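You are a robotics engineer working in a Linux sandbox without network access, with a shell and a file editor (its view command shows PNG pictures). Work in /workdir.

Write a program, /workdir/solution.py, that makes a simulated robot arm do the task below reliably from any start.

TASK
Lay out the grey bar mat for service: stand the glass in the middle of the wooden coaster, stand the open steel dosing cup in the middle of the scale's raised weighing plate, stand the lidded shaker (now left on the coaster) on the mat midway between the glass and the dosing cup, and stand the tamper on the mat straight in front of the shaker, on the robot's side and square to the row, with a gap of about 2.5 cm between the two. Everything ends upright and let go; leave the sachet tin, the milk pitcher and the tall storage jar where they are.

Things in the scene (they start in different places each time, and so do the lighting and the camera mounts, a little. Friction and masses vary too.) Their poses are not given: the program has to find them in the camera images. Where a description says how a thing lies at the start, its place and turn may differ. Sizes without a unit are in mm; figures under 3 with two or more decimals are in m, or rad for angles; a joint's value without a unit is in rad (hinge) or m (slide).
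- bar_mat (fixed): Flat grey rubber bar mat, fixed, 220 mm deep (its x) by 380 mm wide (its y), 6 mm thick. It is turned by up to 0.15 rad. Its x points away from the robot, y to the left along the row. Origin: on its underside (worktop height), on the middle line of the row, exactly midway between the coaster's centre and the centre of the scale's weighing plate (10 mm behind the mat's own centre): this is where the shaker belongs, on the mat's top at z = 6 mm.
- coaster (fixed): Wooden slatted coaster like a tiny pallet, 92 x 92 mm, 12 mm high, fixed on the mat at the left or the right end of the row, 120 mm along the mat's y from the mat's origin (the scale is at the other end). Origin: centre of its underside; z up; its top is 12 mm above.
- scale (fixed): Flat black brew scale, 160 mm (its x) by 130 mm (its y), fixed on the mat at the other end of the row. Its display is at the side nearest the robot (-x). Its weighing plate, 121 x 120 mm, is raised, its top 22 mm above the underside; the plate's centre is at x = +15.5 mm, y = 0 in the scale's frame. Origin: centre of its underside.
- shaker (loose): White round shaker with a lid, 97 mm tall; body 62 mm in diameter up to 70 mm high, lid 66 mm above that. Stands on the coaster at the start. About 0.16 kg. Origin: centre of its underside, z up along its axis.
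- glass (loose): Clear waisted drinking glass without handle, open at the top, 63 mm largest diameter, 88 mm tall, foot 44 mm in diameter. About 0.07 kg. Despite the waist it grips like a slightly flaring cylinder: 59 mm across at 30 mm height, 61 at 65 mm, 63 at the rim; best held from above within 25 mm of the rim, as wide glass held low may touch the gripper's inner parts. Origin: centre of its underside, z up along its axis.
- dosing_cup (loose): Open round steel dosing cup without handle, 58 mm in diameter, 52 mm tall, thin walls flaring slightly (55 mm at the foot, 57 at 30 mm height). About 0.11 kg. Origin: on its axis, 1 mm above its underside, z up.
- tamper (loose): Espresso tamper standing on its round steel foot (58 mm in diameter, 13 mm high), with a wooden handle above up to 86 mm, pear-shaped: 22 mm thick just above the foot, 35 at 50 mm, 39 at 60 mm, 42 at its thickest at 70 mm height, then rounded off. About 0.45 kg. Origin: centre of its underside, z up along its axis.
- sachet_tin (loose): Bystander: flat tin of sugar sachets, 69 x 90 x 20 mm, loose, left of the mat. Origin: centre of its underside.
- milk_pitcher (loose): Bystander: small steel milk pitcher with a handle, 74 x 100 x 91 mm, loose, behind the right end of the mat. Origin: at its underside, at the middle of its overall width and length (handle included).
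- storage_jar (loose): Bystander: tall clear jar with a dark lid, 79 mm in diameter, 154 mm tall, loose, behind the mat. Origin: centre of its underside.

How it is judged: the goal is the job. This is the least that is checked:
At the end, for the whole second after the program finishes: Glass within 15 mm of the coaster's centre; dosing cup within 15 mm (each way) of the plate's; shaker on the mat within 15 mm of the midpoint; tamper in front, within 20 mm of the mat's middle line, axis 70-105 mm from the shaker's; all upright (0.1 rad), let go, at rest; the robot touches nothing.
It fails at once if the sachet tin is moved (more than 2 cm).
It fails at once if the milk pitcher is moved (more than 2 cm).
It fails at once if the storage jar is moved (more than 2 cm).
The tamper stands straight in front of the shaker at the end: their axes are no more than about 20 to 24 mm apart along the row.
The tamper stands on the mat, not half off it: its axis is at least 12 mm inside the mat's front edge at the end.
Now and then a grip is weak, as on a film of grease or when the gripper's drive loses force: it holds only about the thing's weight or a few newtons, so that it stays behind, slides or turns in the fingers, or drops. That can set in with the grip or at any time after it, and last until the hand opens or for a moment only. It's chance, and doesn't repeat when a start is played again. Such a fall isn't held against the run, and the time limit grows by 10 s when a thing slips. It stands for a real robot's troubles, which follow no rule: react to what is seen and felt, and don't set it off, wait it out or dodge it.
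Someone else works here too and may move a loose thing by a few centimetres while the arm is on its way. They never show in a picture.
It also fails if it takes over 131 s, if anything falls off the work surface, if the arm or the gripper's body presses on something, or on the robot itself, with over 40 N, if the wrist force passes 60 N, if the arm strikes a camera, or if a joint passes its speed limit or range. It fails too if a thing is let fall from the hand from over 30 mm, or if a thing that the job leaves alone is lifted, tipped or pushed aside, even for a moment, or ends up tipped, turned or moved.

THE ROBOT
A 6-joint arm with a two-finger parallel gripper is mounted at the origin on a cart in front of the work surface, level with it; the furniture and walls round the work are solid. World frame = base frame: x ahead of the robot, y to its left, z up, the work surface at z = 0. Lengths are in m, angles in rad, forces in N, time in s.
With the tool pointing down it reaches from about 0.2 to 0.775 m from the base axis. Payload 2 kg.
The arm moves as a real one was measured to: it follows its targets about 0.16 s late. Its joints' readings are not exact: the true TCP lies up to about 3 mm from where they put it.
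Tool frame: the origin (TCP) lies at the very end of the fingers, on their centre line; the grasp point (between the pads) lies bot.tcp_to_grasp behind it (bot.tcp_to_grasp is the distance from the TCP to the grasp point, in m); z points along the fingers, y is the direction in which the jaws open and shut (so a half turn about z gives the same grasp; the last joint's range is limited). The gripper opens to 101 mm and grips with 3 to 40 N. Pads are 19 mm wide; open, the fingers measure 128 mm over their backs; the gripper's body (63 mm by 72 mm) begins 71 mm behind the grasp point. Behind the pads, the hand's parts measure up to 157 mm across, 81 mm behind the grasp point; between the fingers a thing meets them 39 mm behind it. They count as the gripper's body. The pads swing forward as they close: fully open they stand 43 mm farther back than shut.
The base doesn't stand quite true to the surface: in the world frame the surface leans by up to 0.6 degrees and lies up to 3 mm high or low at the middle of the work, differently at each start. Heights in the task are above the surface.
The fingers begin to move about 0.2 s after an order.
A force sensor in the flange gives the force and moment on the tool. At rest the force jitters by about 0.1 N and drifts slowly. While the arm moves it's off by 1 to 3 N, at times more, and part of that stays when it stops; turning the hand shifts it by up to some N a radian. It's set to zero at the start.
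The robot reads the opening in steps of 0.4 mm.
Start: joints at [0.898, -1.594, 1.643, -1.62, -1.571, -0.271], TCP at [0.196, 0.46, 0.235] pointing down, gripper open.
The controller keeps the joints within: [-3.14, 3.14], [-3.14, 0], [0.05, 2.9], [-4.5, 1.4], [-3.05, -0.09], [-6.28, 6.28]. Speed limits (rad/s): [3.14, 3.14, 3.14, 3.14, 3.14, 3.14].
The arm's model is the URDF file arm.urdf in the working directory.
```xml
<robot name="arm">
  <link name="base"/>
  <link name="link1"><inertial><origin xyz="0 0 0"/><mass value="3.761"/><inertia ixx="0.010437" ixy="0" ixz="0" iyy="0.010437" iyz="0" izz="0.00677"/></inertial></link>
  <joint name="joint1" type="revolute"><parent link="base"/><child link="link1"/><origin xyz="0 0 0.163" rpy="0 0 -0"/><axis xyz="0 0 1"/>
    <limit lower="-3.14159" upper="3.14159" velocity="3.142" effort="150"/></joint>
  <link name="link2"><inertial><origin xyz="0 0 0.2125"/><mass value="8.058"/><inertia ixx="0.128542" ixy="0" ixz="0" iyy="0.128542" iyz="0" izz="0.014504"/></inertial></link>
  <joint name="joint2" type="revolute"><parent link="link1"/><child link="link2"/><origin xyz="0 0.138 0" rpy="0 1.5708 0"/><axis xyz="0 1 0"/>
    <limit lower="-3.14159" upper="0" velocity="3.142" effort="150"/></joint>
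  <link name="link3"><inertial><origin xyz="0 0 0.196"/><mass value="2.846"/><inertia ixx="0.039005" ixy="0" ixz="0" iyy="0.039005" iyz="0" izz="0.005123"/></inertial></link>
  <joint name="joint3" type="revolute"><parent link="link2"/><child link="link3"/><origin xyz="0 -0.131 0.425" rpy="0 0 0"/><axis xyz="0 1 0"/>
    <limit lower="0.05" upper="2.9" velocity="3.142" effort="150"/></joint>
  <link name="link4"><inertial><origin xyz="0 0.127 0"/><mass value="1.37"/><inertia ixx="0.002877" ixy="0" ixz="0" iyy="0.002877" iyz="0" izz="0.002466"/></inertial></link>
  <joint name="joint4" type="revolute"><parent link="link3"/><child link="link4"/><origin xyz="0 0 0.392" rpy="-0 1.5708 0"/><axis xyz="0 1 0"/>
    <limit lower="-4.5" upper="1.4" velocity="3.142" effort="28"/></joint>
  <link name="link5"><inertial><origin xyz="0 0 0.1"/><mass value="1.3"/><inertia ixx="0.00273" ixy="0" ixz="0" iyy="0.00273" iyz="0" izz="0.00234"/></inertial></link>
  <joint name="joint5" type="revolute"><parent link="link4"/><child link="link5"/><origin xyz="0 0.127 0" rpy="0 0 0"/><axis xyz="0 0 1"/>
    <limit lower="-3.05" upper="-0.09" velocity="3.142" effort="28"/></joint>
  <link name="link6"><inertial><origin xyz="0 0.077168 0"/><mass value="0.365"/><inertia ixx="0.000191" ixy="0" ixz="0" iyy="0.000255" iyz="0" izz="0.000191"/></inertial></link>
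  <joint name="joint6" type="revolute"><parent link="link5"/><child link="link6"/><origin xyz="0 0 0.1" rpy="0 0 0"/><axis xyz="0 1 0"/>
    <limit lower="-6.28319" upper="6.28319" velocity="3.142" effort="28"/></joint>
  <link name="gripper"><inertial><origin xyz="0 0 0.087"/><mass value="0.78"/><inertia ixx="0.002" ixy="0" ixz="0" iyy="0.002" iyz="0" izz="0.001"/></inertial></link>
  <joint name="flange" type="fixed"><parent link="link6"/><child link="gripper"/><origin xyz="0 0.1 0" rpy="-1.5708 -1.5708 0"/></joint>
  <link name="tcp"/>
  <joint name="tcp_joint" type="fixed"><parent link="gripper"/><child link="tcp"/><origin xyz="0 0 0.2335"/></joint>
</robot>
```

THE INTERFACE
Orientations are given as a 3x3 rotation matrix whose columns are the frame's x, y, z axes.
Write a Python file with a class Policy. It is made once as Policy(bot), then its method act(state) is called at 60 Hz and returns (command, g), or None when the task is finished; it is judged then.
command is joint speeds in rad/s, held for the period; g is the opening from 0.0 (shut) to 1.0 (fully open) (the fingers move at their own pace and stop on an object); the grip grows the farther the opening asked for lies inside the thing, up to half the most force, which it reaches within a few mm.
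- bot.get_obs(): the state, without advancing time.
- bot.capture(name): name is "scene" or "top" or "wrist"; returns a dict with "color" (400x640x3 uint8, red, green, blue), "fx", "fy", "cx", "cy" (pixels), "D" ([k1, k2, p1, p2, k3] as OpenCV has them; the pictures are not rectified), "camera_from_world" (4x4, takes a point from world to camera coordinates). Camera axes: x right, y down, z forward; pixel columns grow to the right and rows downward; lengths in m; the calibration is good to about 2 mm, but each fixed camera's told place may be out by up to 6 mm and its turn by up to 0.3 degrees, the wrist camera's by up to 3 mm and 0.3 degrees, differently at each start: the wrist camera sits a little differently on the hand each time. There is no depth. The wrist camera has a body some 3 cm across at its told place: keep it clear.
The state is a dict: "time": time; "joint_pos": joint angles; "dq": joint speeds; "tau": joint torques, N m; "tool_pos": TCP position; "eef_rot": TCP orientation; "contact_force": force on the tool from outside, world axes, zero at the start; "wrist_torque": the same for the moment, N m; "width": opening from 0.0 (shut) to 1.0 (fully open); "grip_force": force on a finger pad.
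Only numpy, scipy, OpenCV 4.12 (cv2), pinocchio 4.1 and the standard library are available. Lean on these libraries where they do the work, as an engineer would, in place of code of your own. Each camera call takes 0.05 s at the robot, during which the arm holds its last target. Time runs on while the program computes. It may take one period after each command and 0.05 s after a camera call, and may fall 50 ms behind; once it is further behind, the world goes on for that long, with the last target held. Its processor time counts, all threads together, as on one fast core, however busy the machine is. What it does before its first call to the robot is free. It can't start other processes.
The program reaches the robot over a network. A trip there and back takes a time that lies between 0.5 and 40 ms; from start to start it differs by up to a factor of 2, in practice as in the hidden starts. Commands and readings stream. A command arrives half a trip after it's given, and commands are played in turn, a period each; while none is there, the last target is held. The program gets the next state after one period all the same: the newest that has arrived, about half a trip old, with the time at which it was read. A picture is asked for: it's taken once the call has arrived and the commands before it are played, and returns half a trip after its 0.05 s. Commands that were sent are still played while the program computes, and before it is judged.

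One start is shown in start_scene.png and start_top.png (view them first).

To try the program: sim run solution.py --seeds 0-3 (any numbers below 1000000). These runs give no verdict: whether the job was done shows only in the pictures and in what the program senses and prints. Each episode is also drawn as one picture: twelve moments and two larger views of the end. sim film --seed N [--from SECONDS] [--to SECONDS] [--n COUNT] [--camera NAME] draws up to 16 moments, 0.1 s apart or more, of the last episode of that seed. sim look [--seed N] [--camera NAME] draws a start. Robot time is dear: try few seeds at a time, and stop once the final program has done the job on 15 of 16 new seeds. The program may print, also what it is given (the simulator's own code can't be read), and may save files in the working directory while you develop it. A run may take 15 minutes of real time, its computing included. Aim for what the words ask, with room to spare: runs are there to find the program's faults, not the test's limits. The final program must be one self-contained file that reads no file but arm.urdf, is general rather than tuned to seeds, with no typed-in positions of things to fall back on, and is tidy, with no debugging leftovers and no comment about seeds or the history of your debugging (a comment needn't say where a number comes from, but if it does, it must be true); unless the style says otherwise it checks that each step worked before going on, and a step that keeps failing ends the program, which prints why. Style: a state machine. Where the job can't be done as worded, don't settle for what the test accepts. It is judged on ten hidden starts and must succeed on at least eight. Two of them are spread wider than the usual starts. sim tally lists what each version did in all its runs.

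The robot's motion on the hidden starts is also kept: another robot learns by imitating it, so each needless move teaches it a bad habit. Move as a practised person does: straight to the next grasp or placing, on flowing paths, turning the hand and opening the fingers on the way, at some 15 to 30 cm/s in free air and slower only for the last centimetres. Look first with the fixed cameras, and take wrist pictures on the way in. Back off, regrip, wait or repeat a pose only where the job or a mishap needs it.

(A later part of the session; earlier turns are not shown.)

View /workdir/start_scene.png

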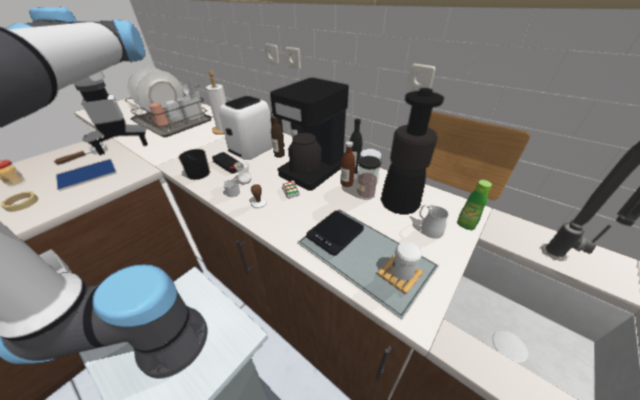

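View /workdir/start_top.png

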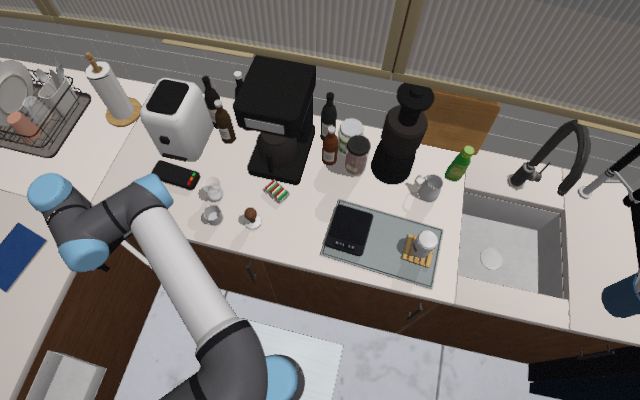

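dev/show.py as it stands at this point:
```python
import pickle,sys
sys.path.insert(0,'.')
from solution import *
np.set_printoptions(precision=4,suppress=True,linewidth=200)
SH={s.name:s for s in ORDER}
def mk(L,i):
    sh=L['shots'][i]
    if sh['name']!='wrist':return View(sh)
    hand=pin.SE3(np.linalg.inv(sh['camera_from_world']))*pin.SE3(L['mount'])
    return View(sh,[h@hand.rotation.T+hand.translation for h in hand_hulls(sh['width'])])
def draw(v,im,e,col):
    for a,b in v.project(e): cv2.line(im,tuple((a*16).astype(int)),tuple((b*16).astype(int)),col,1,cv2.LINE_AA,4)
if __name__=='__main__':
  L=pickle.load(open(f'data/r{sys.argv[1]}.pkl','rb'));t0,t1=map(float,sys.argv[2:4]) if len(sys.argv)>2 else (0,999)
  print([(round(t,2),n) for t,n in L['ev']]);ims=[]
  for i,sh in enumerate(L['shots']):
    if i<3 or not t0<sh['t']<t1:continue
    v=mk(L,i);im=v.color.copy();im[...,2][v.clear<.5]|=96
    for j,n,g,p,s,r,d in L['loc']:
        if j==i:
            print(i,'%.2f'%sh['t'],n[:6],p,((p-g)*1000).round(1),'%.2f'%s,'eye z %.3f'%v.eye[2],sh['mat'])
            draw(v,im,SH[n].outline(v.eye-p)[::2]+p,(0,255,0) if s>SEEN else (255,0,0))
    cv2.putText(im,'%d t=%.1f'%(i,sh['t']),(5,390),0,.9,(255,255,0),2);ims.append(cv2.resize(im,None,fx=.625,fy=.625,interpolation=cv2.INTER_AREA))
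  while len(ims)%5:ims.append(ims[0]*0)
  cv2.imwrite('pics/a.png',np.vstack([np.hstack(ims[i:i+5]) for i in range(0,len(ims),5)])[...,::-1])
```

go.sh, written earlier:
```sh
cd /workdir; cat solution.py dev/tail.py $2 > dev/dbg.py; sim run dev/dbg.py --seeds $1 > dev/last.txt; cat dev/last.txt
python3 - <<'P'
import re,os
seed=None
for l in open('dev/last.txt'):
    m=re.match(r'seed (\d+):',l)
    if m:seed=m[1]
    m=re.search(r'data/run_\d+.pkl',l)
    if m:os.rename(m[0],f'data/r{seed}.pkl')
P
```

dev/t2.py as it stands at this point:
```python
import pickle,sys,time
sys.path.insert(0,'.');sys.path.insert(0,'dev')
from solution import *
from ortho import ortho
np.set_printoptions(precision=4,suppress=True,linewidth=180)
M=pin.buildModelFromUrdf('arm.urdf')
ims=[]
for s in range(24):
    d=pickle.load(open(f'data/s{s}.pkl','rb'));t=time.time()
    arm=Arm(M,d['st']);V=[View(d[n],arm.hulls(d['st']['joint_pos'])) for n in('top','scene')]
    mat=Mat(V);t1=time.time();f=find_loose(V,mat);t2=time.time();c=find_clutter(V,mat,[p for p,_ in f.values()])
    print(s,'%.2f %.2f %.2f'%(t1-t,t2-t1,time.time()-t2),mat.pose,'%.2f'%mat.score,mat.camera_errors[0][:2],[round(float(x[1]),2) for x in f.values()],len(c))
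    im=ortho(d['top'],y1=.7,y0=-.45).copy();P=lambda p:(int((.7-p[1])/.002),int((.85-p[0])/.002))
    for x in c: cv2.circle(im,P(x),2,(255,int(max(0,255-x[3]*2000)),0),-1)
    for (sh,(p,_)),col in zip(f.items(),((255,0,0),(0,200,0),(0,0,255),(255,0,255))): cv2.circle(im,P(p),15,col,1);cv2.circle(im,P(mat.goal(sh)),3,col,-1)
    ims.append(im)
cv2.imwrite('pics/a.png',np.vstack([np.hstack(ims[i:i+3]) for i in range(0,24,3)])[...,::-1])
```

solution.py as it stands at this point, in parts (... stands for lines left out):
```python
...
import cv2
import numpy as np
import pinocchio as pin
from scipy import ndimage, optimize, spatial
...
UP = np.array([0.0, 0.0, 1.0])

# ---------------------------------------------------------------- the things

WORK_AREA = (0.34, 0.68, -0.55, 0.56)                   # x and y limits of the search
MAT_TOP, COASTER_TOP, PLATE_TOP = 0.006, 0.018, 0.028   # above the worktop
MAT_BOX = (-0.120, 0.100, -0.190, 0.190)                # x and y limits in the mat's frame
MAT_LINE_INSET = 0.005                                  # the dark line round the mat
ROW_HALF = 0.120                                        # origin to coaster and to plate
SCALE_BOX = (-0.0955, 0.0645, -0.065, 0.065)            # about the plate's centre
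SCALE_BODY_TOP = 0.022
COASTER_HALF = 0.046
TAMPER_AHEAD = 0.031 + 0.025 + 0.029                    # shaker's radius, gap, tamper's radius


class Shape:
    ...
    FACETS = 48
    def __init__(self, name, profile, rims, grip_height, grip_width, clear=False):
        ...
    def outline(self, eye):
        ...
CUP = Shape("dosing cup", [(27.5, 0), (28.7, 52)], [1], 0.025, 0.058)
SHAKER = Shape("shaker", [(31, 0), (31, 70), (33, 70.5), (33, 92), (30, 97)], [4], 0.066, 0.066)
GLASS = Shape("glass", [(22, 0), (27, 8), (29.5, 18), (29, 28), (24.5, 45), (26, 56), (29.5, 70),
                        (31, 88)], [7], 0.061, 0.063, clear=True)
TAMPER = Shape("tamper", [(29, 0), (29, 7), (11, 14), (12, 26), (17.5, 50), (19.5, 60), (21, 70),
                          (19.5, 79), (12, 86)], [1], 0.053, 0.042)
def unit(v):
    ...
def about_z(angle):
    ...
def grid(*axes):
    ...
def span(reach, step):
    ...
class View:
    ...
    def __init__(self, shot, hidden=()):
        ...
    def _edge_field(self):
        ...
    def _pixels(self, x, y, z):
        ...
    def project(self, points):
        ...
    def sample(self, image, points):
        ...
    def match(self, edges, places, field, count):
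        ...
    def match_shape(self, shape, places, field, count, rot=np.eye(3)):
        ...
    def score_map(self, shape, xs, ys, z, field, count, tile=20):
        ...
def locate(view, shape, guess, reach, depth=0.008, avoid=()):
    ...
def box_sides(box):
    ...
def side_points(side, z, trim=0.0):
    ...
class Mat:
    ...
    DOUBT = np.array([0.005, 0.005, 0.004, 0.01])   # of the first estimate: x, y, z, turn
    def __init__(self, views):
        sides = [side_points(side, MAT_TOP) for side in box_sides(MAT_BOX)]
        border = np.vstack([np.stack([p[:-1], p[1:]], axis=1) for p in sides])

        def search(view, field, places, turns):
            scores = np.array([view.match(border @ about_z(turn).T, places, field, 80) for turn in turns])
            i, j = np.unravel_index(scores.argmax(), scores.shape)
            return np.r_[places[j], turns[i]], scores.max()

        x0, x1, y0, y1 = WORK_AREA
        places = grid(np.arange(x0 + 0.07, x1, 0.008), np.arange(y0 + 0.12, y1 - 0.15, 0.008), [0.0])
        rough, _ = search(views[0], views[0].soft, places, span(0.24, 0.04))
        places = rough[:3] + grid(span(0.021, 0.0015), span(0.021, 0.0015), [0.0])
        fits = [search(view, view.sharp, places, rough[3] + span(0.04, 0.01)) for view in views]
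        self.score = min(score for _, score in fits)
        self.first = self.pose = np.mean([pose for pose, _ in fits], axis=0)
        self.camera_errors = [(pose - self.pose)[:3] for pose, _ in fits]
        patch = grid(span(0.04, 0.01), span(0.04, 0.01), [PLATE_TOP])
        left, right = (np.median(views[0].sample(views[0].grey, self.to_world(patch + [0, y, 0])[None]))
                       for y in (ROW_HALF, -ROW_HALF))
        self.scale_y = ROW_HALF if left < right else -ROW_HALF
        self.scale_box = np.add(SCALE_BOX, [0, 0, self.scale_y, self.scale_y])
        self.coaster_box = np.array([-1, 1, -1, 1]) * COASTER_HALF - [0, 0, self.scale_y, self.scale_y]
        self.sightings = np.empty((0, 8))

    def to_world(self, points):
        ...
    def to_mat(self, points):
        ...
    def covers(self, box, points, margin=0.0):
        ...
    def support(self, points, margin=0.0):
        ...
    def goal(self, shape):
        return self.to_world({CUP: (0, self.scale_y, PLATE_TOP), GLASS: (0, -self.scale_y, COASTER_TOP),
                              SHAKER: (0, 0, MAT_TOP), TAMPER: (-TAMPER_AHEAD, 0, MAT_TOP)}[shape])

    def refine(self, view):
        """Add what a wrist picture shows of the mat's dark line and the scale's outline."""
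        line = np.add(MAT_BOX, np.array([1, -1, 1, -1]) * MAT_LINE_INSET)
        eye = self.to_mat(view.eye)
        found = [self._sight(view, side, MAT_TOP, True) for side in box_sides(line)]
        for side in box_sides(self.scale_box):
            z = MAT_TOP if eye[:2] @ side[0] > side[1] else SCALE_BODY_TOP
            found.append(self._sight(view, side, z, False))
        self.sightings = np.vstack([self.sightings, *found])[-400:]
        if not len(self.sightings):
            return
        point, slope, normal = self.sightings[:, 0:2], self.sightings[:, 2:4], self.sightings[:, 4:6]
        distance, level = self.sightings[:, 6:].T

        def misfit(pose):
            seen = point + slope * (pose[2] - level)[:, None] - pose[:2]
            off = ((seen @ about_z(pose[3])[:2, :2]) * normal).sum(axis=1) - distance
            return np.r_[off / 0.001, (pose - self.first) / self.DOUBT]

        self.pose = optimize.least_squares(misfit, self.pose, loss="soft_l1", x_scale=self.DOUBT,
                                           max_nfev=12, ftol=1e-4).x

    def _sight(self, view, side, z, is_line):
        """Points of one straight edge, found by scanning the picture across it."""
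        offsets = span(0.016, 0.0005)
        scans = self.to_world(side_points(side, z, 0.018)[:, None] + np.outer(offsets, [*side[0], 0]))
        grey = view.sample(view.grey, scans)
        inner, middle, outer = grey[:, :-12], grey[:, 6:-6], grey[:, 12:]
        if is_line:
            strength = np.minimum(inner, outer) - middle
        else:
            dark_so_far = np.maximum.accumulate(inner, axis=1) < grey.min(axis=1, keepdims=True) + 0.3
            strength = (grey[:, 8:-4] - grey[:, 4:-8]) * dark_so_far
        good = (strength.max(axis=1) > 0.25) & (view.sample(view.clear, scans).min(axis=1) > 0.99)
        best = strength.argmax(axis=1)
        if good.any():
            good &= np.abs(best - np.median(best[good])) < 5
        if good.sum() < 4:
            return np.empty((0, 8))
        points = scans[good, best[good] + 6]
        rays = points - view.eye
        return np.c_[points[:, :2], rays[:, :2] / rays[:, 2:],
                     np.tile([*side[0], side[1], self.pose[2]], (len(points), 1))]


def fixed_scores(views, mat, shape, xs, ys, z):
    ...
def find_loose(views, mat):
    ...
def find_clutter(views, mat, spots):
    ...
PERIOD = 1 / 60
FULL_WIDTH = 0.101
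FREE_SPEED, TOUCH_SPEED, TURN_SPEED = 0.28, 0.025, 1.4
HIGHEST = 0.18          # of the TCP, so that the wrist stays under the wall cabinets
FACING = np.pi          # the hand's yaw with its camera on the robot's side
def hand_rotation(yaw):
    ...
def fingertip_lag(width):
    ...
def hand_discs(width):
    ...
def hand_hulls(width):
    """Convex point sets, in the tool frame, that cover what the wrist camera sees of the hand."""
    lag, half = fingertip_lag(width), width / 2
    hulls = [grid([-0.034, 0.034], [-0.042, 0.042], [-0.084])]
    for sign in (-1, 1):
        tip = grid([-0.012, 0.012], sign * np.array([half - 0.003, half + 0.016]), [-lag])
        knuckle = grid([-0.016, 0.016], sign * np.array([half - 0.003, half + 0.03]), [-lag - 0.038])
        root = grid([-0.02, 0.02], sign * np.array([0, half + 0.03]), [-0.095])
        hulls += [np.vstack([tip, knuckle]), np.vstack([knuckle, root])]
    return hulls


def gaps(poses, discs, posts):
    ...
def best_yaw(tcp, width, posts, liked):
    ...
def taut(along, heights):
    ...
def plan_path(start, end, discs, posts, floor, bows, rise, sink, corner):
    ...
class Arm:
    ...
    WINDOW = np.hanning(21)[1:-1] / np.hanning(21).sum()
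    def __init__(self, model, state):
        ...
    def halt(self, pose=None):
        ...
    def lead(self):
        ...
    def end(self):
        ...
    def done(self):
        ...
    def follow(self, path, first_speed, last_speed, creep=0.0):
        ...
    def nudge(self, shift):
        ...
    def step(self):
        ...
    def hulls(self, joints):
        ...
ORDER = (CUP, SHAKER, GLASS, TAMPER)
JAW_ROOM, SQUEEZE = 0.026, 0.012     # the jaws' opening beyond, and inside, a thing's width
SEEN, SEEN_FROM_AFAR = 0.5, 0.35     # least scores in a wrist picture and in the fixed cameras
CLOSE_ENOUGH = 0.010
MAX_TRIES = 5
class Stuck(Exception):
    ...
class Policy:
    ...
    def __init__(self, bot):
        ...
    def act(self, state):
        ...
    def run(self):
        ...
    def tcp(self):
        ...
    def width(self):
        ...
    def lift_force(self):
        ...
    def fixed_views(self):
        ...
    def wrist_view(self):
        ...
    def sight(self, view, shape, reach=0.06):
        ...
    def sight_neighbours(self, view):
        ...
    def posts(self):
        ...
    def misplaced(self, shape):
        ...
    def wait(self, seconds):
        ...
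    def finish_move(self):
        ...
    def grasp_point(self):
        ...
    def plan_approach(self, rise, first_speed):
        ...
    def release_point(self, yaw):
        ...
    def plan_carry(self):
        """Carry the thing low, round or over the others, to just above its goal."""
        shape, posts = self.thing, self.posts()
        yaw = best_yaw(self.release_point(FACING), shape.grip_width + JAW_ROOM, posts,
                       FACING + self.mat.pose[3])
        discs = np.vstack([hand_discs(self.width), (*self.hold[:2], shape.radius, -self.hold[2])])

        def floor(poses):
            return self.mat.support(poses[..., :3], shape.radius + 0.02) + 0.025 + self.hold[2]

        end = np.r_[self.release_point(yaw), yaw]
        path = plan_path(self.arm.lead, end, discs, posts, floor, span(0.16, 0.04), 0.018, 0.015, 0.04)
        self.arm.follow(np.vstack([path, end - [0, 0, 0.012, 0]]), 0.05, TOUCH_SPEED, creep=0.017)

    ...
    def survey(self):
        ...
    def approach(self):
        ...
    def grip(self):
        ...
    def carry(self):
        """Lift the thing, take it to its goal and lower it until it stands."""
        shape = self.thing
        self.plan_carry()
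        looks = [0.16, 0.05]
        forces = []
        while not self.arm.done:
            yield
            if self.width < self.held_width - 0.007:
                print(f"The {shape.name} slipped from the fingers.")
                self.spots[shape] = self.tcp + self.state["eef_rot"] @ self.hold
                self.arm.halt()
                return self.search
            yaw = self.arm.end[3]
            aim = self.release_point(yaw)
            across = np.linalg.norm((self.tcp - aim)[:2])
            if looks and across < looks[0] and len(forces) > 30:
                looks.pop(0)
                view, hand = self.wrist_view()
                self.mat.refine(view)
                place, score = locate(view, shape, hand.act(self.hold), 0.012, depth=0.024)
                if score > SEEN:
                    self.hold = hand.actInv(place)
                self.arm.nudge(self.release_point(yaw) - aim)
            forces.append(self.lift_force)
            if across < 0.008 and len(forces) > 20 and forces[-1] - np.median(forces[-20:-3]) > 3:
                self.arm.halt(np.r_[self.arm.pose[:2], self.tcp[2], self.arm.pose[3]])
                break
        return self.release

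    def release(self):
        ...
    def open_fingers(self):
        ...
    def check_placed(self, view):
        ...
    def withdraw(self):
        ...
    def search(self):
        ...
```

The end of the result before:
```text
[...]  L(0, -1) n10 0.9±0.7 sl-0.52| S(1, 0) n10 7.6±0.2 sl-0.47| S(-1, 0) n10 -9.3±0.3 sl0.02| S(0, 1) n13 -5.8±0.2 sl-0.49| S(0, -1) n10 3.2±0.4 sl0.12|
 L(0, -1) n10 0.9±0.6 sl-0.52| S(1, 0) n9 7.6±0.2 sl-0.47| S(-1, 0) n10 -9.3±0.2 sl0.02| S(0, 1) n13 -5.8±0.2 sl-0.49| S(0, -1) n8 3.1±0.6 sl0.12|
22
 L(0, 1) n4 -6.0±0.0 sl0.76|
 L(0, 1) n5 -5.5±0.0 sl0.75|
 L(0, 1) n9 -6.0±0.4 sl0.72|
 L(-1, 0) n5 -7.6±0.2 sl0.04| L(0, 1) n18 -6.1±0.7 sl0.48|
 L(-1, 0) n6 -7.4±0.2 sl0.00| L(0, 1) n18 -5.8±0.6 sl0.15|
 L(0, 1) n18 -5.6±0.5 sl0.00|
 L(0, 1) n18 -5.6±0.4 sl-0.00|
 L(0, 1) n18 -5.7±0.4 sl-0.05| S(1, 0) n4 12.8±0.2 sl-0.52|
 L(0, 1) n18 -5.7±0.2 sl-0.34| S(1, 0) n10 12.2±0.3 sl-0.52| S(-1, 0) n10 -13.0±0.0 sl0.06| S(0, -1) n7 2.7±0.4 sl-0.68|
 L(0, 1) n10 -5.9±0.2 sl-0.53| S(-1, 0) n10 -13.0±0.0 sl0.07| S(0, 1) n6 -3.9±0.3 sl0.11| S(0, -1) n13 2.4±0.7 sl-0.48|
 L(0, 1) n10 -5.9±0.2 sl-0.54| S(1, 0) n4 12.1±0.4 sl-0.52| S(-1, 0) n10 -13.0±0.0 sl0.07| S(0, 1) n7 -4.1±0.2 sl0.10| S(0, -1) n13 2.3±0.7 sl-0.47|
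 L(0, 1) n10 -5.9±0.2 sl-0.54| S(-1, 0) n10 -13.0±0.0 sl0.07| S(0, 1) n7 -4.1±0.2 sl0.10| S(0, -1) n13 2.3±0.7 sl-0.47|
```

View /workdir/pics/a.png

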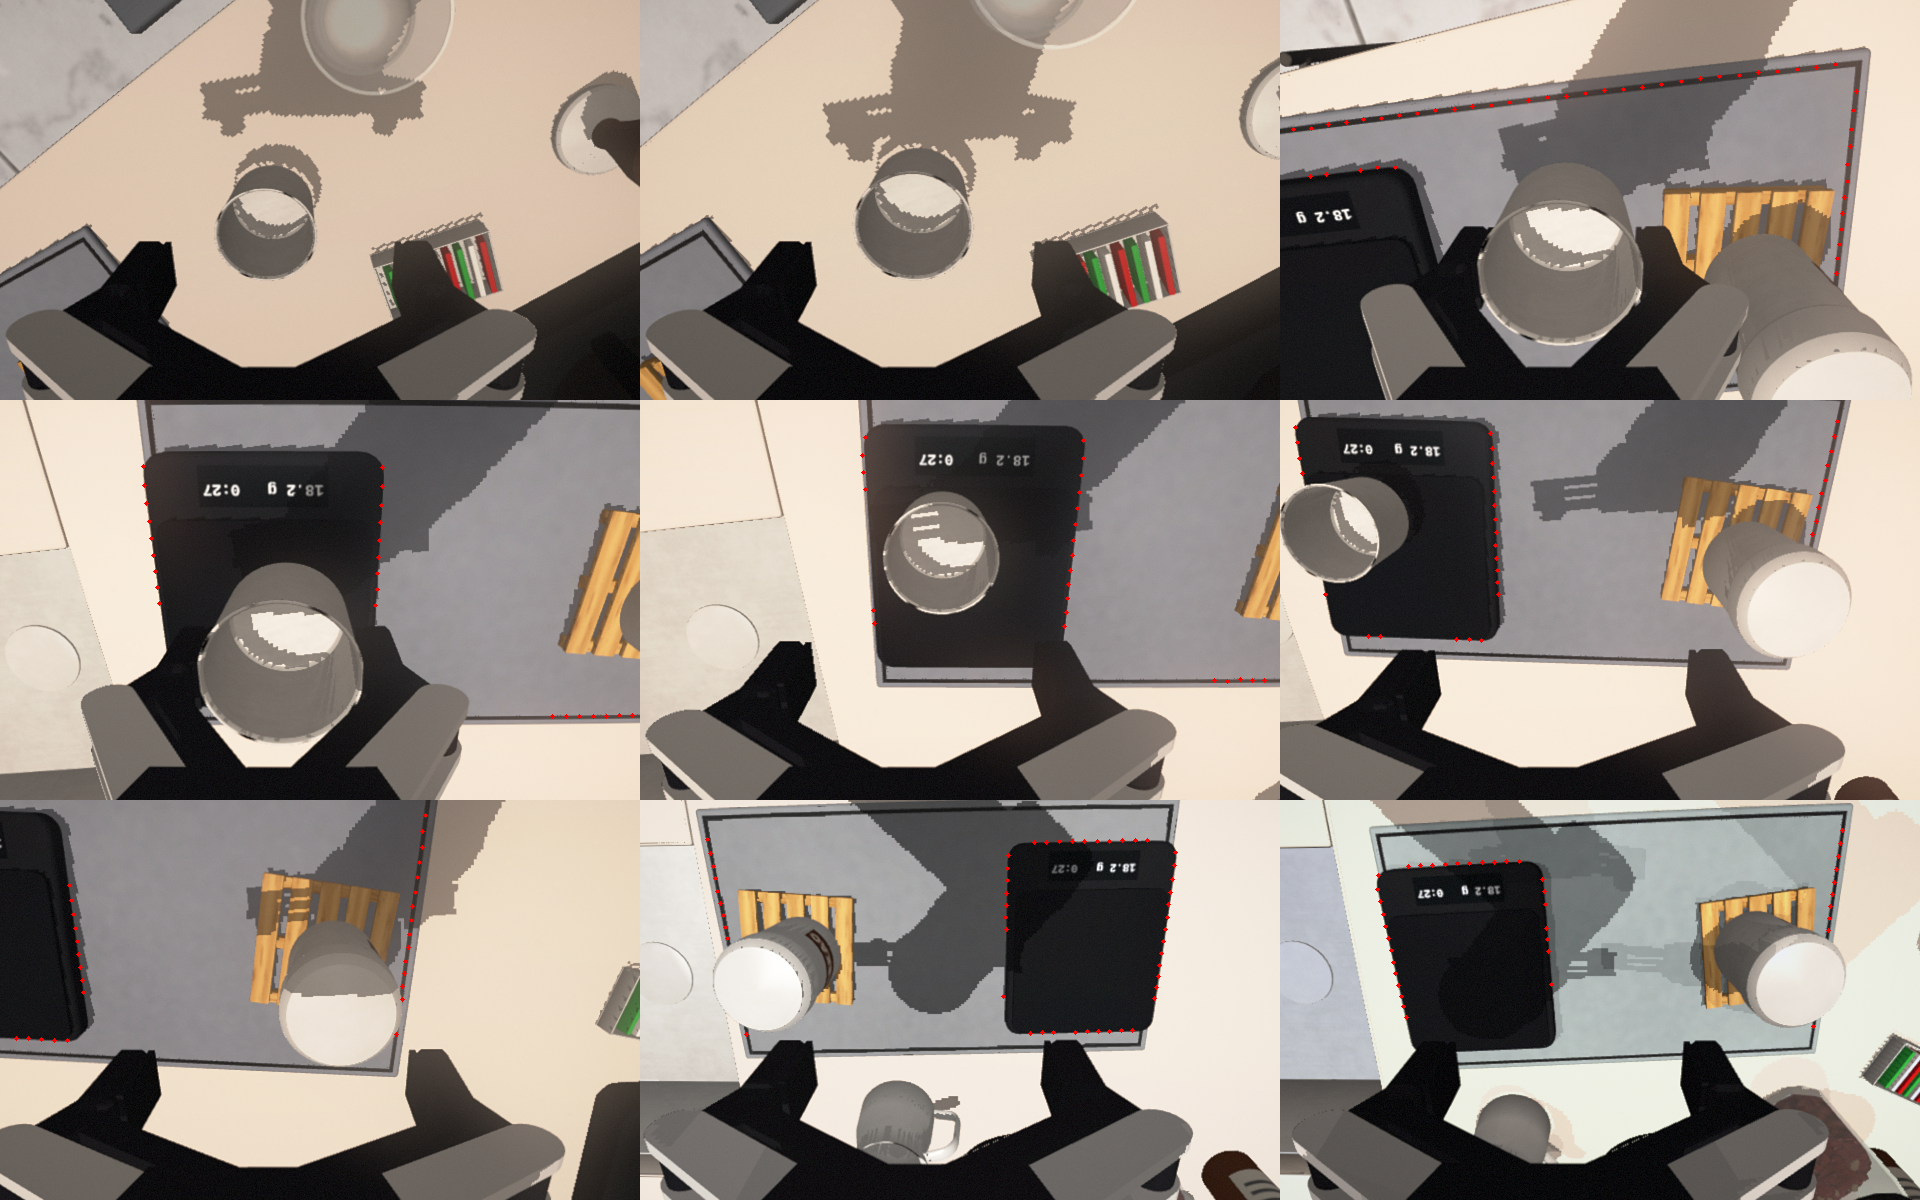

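```bash
cd /workdir; sed -i 's/^MAT_LINE_INSET = 0.005 /MAT_LINE_INSET = 0.0075/' solution.py; cat > dev/t4.py <<'E'
import pickle,sys
sys.path.insert(0,'dev')
from show import *
# rectified into the mat frame found by the fixed camera itself, averaged over the starts
acc={}
M=pin.buildModelFromUrdf('arm.urdf');rows=[]
for s in range(24):
    d=pickle.load(open(f'data/s{s}.pkl','rb'));V=[View(d[n]) for n in('top','scene')];mat=Mat(V)
    mat.pose[:3]+=mat.camera_errors[0]
    xs=np.arange(.12,-.14,-.001);ys=np.arange(.21,-.21,-.001)
    im=V[0].sample(V[0].color,mat.to_world(grid(xs,ys,[.016]).reshape(len(xs),len(ys),3)))
    acc.setdefault(mat.scale_y,[]).append(im)
    im=im.copy();im[120]=(255,0,0);im[:,[90,210,330]]=(255,0,0);rows.append(im)
cv2.imwrite('pics/a.png',np.vstack([np.hstack(rows[i:i+4]) for i in range(0,24,4)])[...,::-1])
E
python3 dev/t4.py
```

View /workdir/pics/a.png

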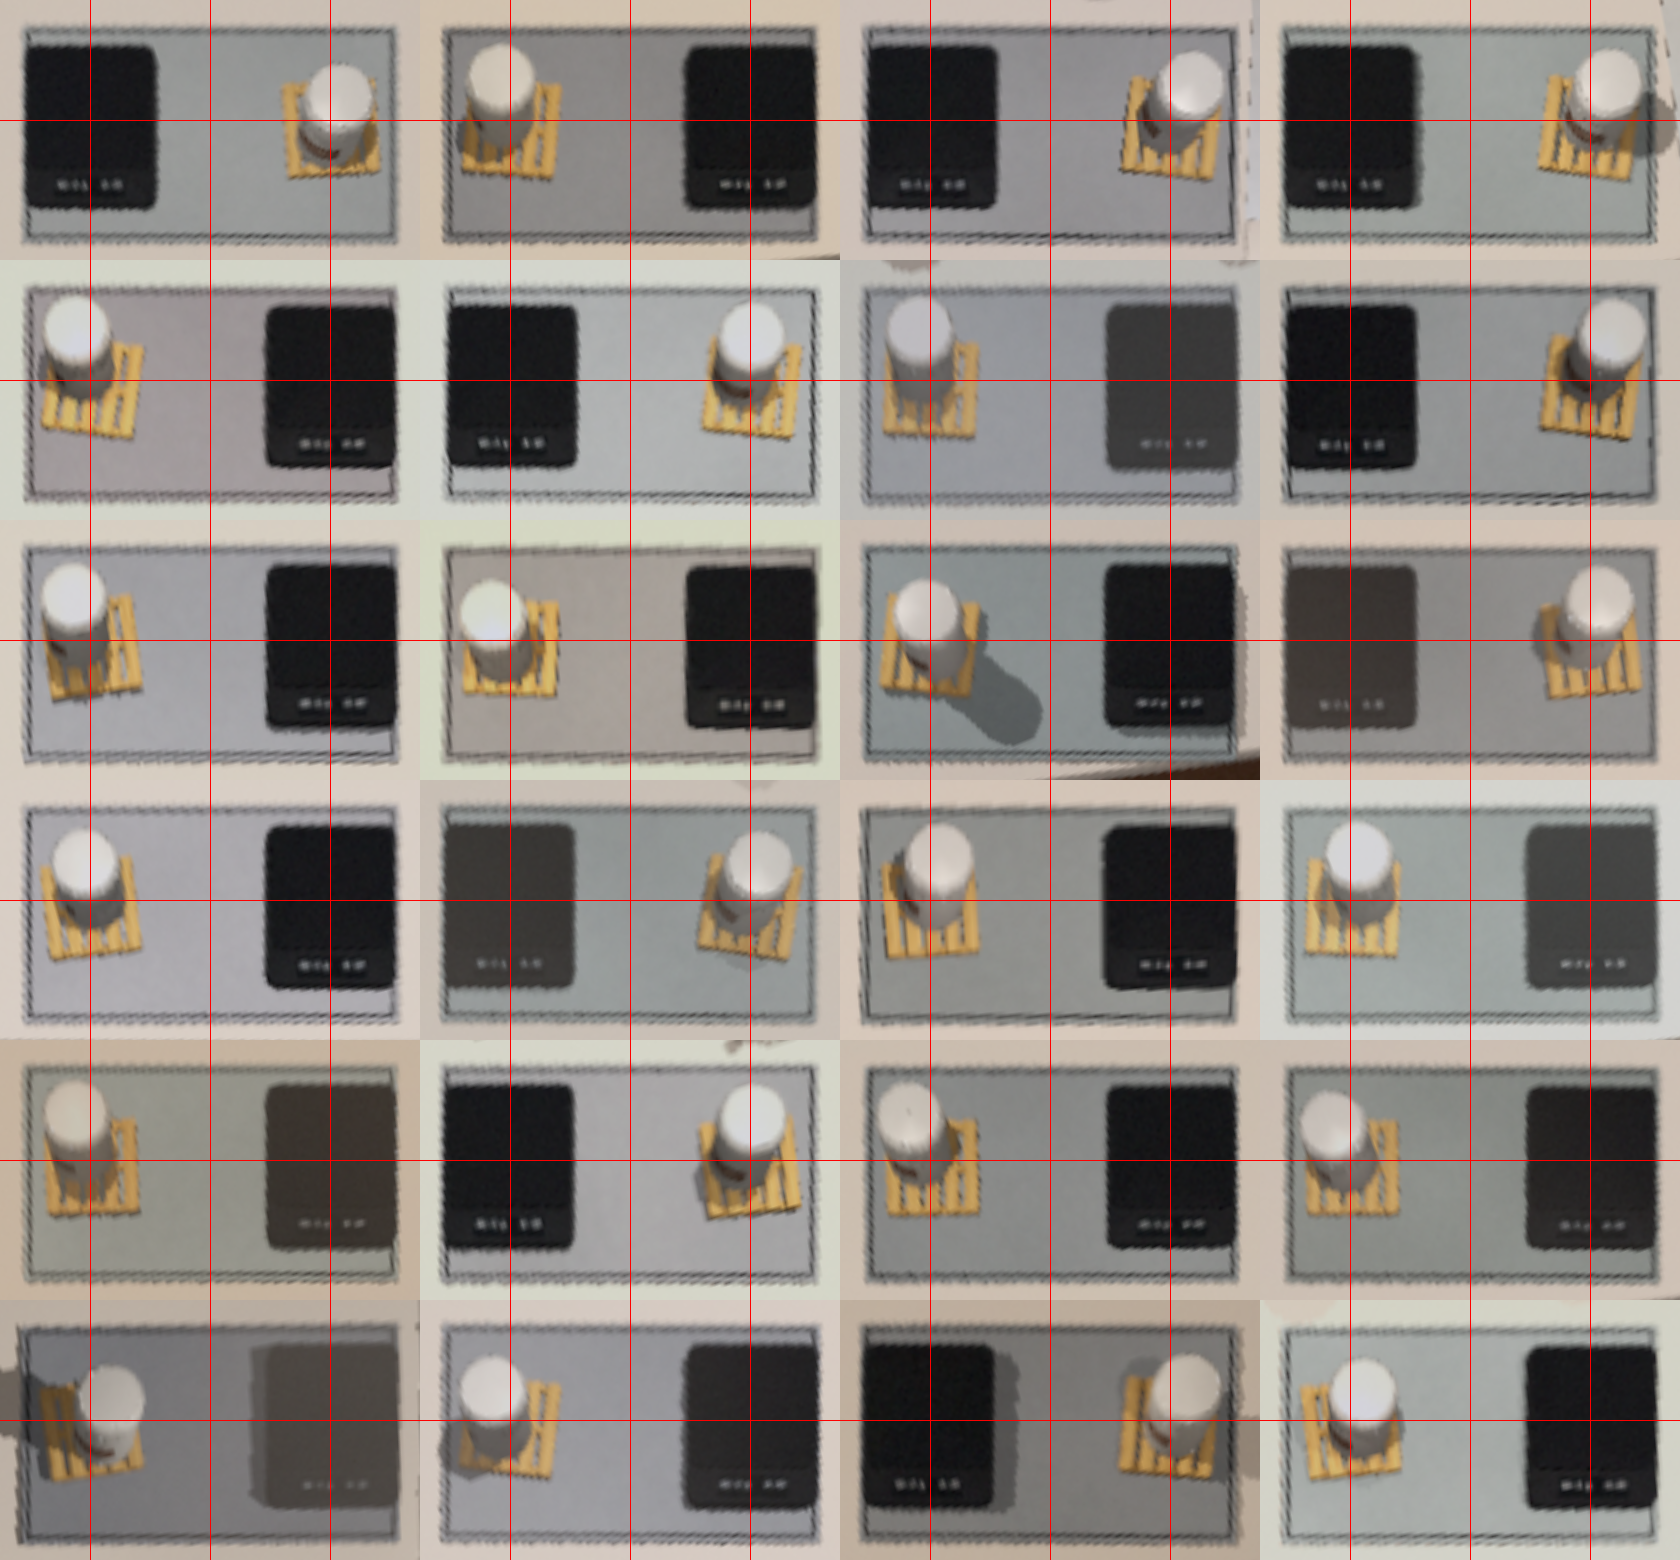

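```bash
cd /workdir; cat > dev/ed.py <<'E'
def edit(*pairs):
    s=open('/workdir/solution.py').read()
    for a,b in zip(pairs[::2],pairs[1::2]):
        assert s.count(a)==1,(s.count(a),a)
        s=s.replace(a,b)
    open('/workdir/solution.py','w').write(s)
def between(a,b,new):
    s=open('/workdir/solution.py').read();i=s.index(a);j=s.index(b,i) if b else len(s)
    open('/workdir/solution.py','w').write(s[:i]+new+s[j:])
E
cd dev; python3 - <<'E'
from ed import *
edit('ROW_HALF = 0.120                                        # origin to coaster and to plate',
'ROW_HALF = 0.120                                        # origin to coaster and to plate, in y\nROW_STAGGER = 0.010                                     # plate behind, coaster before it, in x',
'''        self.scale_y = ROW_HALF if left < right else -ROW_HALF
        self.scale_box = np.add(SCALE_BOX, [0, 0, self.scale_y, self.scale_y])
        self.coaster_box = np.array([-1, 1, -1, 1]) * COASTER_HALF - [0, 0, self.scale_y, self.scale_y]
        self.sightings = np.empty((0, 8))''',
'''        self.plate = np.array([ROW_STAGGER, ROW_HALF if left < right else -ROW_HALF])
        self.scale_box = SCALE_BOX + self.plate.repeat(2)
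        self.coaster_box = np.array([-1, 1, -1, 1]) * COASTER_HALF - self.plate.repeat(2)
        self.sightings = np.empty((0, 9))''',
"(0, self.scale_y, PLATE_TOP), GLASS: (0, -self.scale_y, COASTER_TOP)","(*self.plate, PLATE_TOP), GLASS: (*-self.plate, COASTER_TOP)",
"distance, level = self","distance, level, weight = self",
"np.r_[off / 0.001, (pose","np.r_[weight * np.arcsinh(off / 0.0015), (pose",
'''loss="soft_l1", x_scale=self.DOUBT,
                                           max_nfev=12, ftol=1e-4).x''','''x_scale=self.DOUBT, max_nfev=10, ftol=1e-3).x''',
"            return np.empty((0, 8))","            return np.empty((0, 9))",
"np.tile([*side[0], side[1], self.pose[2]], (len","np.tile([*side[0], side[1], self.pose[2], 0.5 if is_line else 0.35], (len",
"offsets = span(0.016, 0.0005)","offsets = span(0.016 if len(self.sightings) < 60 else 0.011, 0.0005)",
"[-0.034, 0.034], [-0.042, 0.042], [-0.084]","[-0.021, 0.021], [-0.042, 0.042], [-0.1]",
"grid([-0.016, 0.016], sign * np.array([half - 0.003, half + 0.03]), [-lag - 0.038])","grid([-0.014, 0.014], sign * np.array([half - 0.002, half + 0.028]), [-lag - 0.04])",
"grid([-0.02, 0.02], sign * np.array([0, half + 0.03]), [-0.095])","grid([-0.016, 0.016], sign * np.array([0.005, half + 0.02]), [-0.1])",
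"end - [0, 0, 0.012, 0]]), 0.05, TOUCH_SPEED, creep=0.017)","end - [0, 0, 0.04, 0]]), 0.05, TOUCH_SPEED, creep=0.046)",
'''                break
        return self.release
''','''                return self.release
        raise Stuck(f"the {shape.name} meets nothing to stand on")
''')
E
cd ..; bash dev/go.sh 1; python3 dev/show.py 1
```

View /workdir/pics/a.png

```text
seed 1: ran (27.01 s, 0.28 s of it while the program computed)
  peaks (forces smoothed over 0.04 s; joint_speed as a share of its limit): {'wrist_N': 37.66, 'joint_speed': 0.5}
  printed:
    finished
    mat [ 0.5034 -0.2435  0.0031 -0.1066] d [ 0.0009 -0.0097  0.0031  0.0034]
    err mm {'tam': [-0.1, -0.4, -3.3], 'dos': [-2.3, 1.6, 2.2], 'gla': [2.8, 1.1, -4.9], 'sha': [2.6, -0.5, -8.1]}
    data/run_2330561764.pkl
seed 1 drawn, picture: /workdir/pics/film_28_1.png
1 run
[(0.0, 'survey'), (0.0, 'approach'), (3.33, 'grip'), (3.77, 'carry'), (6.79, 'release'), (7.04, 'approach'), (9.4, 'grip'), (9.85, 'carry'), (11.41, 'release'), (11.69, 'approach'), (14.65, 'grip'), (15.1, 'carry'), (17.29, 'release'), (17.56, 'approach'), (20.37, 'grip'), (20.82, 'carry'), (24.11, 'release'), (24.38, 'withdraw')]
3 2.14 dosing [ 0.4688  0.0673 -0.006 ] [  0.8 -15.   -6. ] 1.14 eye z 0.329 [ 0.5025 -0.2337  0.     -0.11  ]
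3 2.14 glass [ 0.4038  0.1788 -0.0087] [  3.8 -11.5  -8.7] 1.02 eye z 0.329 [ 0.5025 -0.2337  0.     -0.11  ]
3 2.14 tamper [ 0.5524  0.2778 -0.01  ] [ 12.4  -4.4 -10. ] 1.05 eye z 0.329 [ 0.5025 -0.2337  0.     -0.11  ]
4 2.63 dosing [ 0.4664  0.0713 -0.002 ] [-2.4  4.  -2. ] 1.01 eye z 0.274 [ 0.5025 -0.2337  0.     -0.11  ]
5 2.80 dosing [ 0.4664  0.0718 -0.0006] [-0.   0.5 -0.7] 1.11 eye z 0.246 [ 0.5037 -0.2339  0.0001 -0.1105]
6 5.33 dosing [ 0.452  -0.2094  0.0481] [-0.3 -4.3 -3.3] 0.96 eye z 0.241 [ 0.5037 -0.2339  0.0001 -0.1105]
7 5.83 dosing [ 0.4849 -0.3165  0.0509] [-0.4  0.1  0.7] 1.01 eye z 0.243 [ 0.5035 -0.2403 -0.002  -0.1074]
8 7.61 dosing [ 0.4983 -0.3622  0.0334] [-1.5  0.6  3.3] 1.06 eye z 0.261 [ 0.5028 -0.2425  0.0016 -0.1077]
9 8.28 shaker [ 0.522  -0.1129  0.01  ] [  4.2  -3.5 -10. ] 0.64 eye z 0.334 [ 0.5029 -0.2426  0.002  -0.1053]
10 8.70 shaker [ 0.5199 -0.1159  0.0264] [-2.1 -3.   6. ] 0.66 eye z 0.318 [ 0.503  -0.243   0.0024 -0.1048]
11 8.87 shaker [ 0.5148 -0.1151  0.0235] [-5.1  0.8  2.7] 0.69 eye z 0.296 [ 0.503  -0.2432  0.0028 -0.1053]
12 10.38 shaker [ 0.5189 -0.1311  0.0414] [ 5.2 -3.1  0. ] 0.56 eye z 0.269 [ 0.503  -0.2432  0.0028 -0.1053]
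13 10.76 shaker [ 0.5108 -0.1973  0.0485] [-1.2  0.5  3.3] 0.55 eye z 0.273 [ 0.503  -0.2433  0.003  -0.105 ]
14 12.26 shaker [ 0.5061 -0.2439  0.001 ] [ 3.4 -1.  -8. ] 0.78 eye z 0.281 [ 0.503  -0.2433  0.0031 -0.1051]
15 13.49 glass [ 0.4029  0.1834 -0.0037] [-0.9  4.6 -6.7] 0.81 eye z 0.325 [ 0.5031 -0.2433  0.003  -0.1049]
16 13.94 glass [ 0.406   0.1824 -0.0071] [  3.   -0.9 -10. ] 1.04 eye z 0.303 [ 0.5032 -0.2433  0.0029 -0.1058]
17 14.10 glass [ 0.4064  0.1817 -0.0063] [ 0.5 -0.7 -9.3] 0.95 eye z 0.282 [ 0.5031 -0.2434  0.003  -0.1058]
18 16.25 glass [0.4542 0.0242 0.0299] [ -3.4  -2.6 -11.3] 0.58 eye z 0.265 [ 0.5031 -0.2434  0.003  -0.1058]
19 16.75 glass [ 0.4861 -0.0796  0.0484] [-4.   0.7  8.7] 0.55 eye z 0.275 [ 0.5032 -0.2434  0.0029 -0.1064]
20 18.14 glass [ 0.509  -0.1219  0.0162] [ 4.8  0.2 -4.7] 0.84 eye z 0.299 [ 0.5033 -0.2433  0.0029 -0.1063]
21 19.19 tamper [ 0.5464  0.2764 -0.0025] [-6.  -1.5 -5.3] 1.02 eye z 0.322 [ 0.5033 -0.2433  0.0029 -0.1064]
22 19.64 tamper [ 0.5466  0.2762 -0.0024] [ 0.2 -0.2 -5.3] 1.09 eye z 0.303 [ 0.5033 -0.2433  0.0029 -0.1065]
23 19.80 tamper [ 0.5466  0.2763 -0.0017] [ 0.   0.1 -4.7] 1.05 eye z 0.283 [ 0.5033 -0.2433  0.0029 -0.1065]
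24 22.75 tamper [ 0.4086 -0.0805  0.0447] [-0.3 -3.3  2. ] 0.98 eye z 0.266 [ 0.5033 -0.2433  0.0029 -0.1065]
25 23.23 tamper [ 0.4122 -0.1874  0.045 ] [ 0.2  0.1 -0.7] 0.87 eye z 0.266 [ 0.5034 -0.2433  0.0028 -0.1064]
26 25.52 tamper [ 0.4188 -0.2348  0.0058] [-0.  -0.8 -3.3] 1.19 eye z 0.334 [ 0.5036 -0.2433  0.0028 -0.1066]
```

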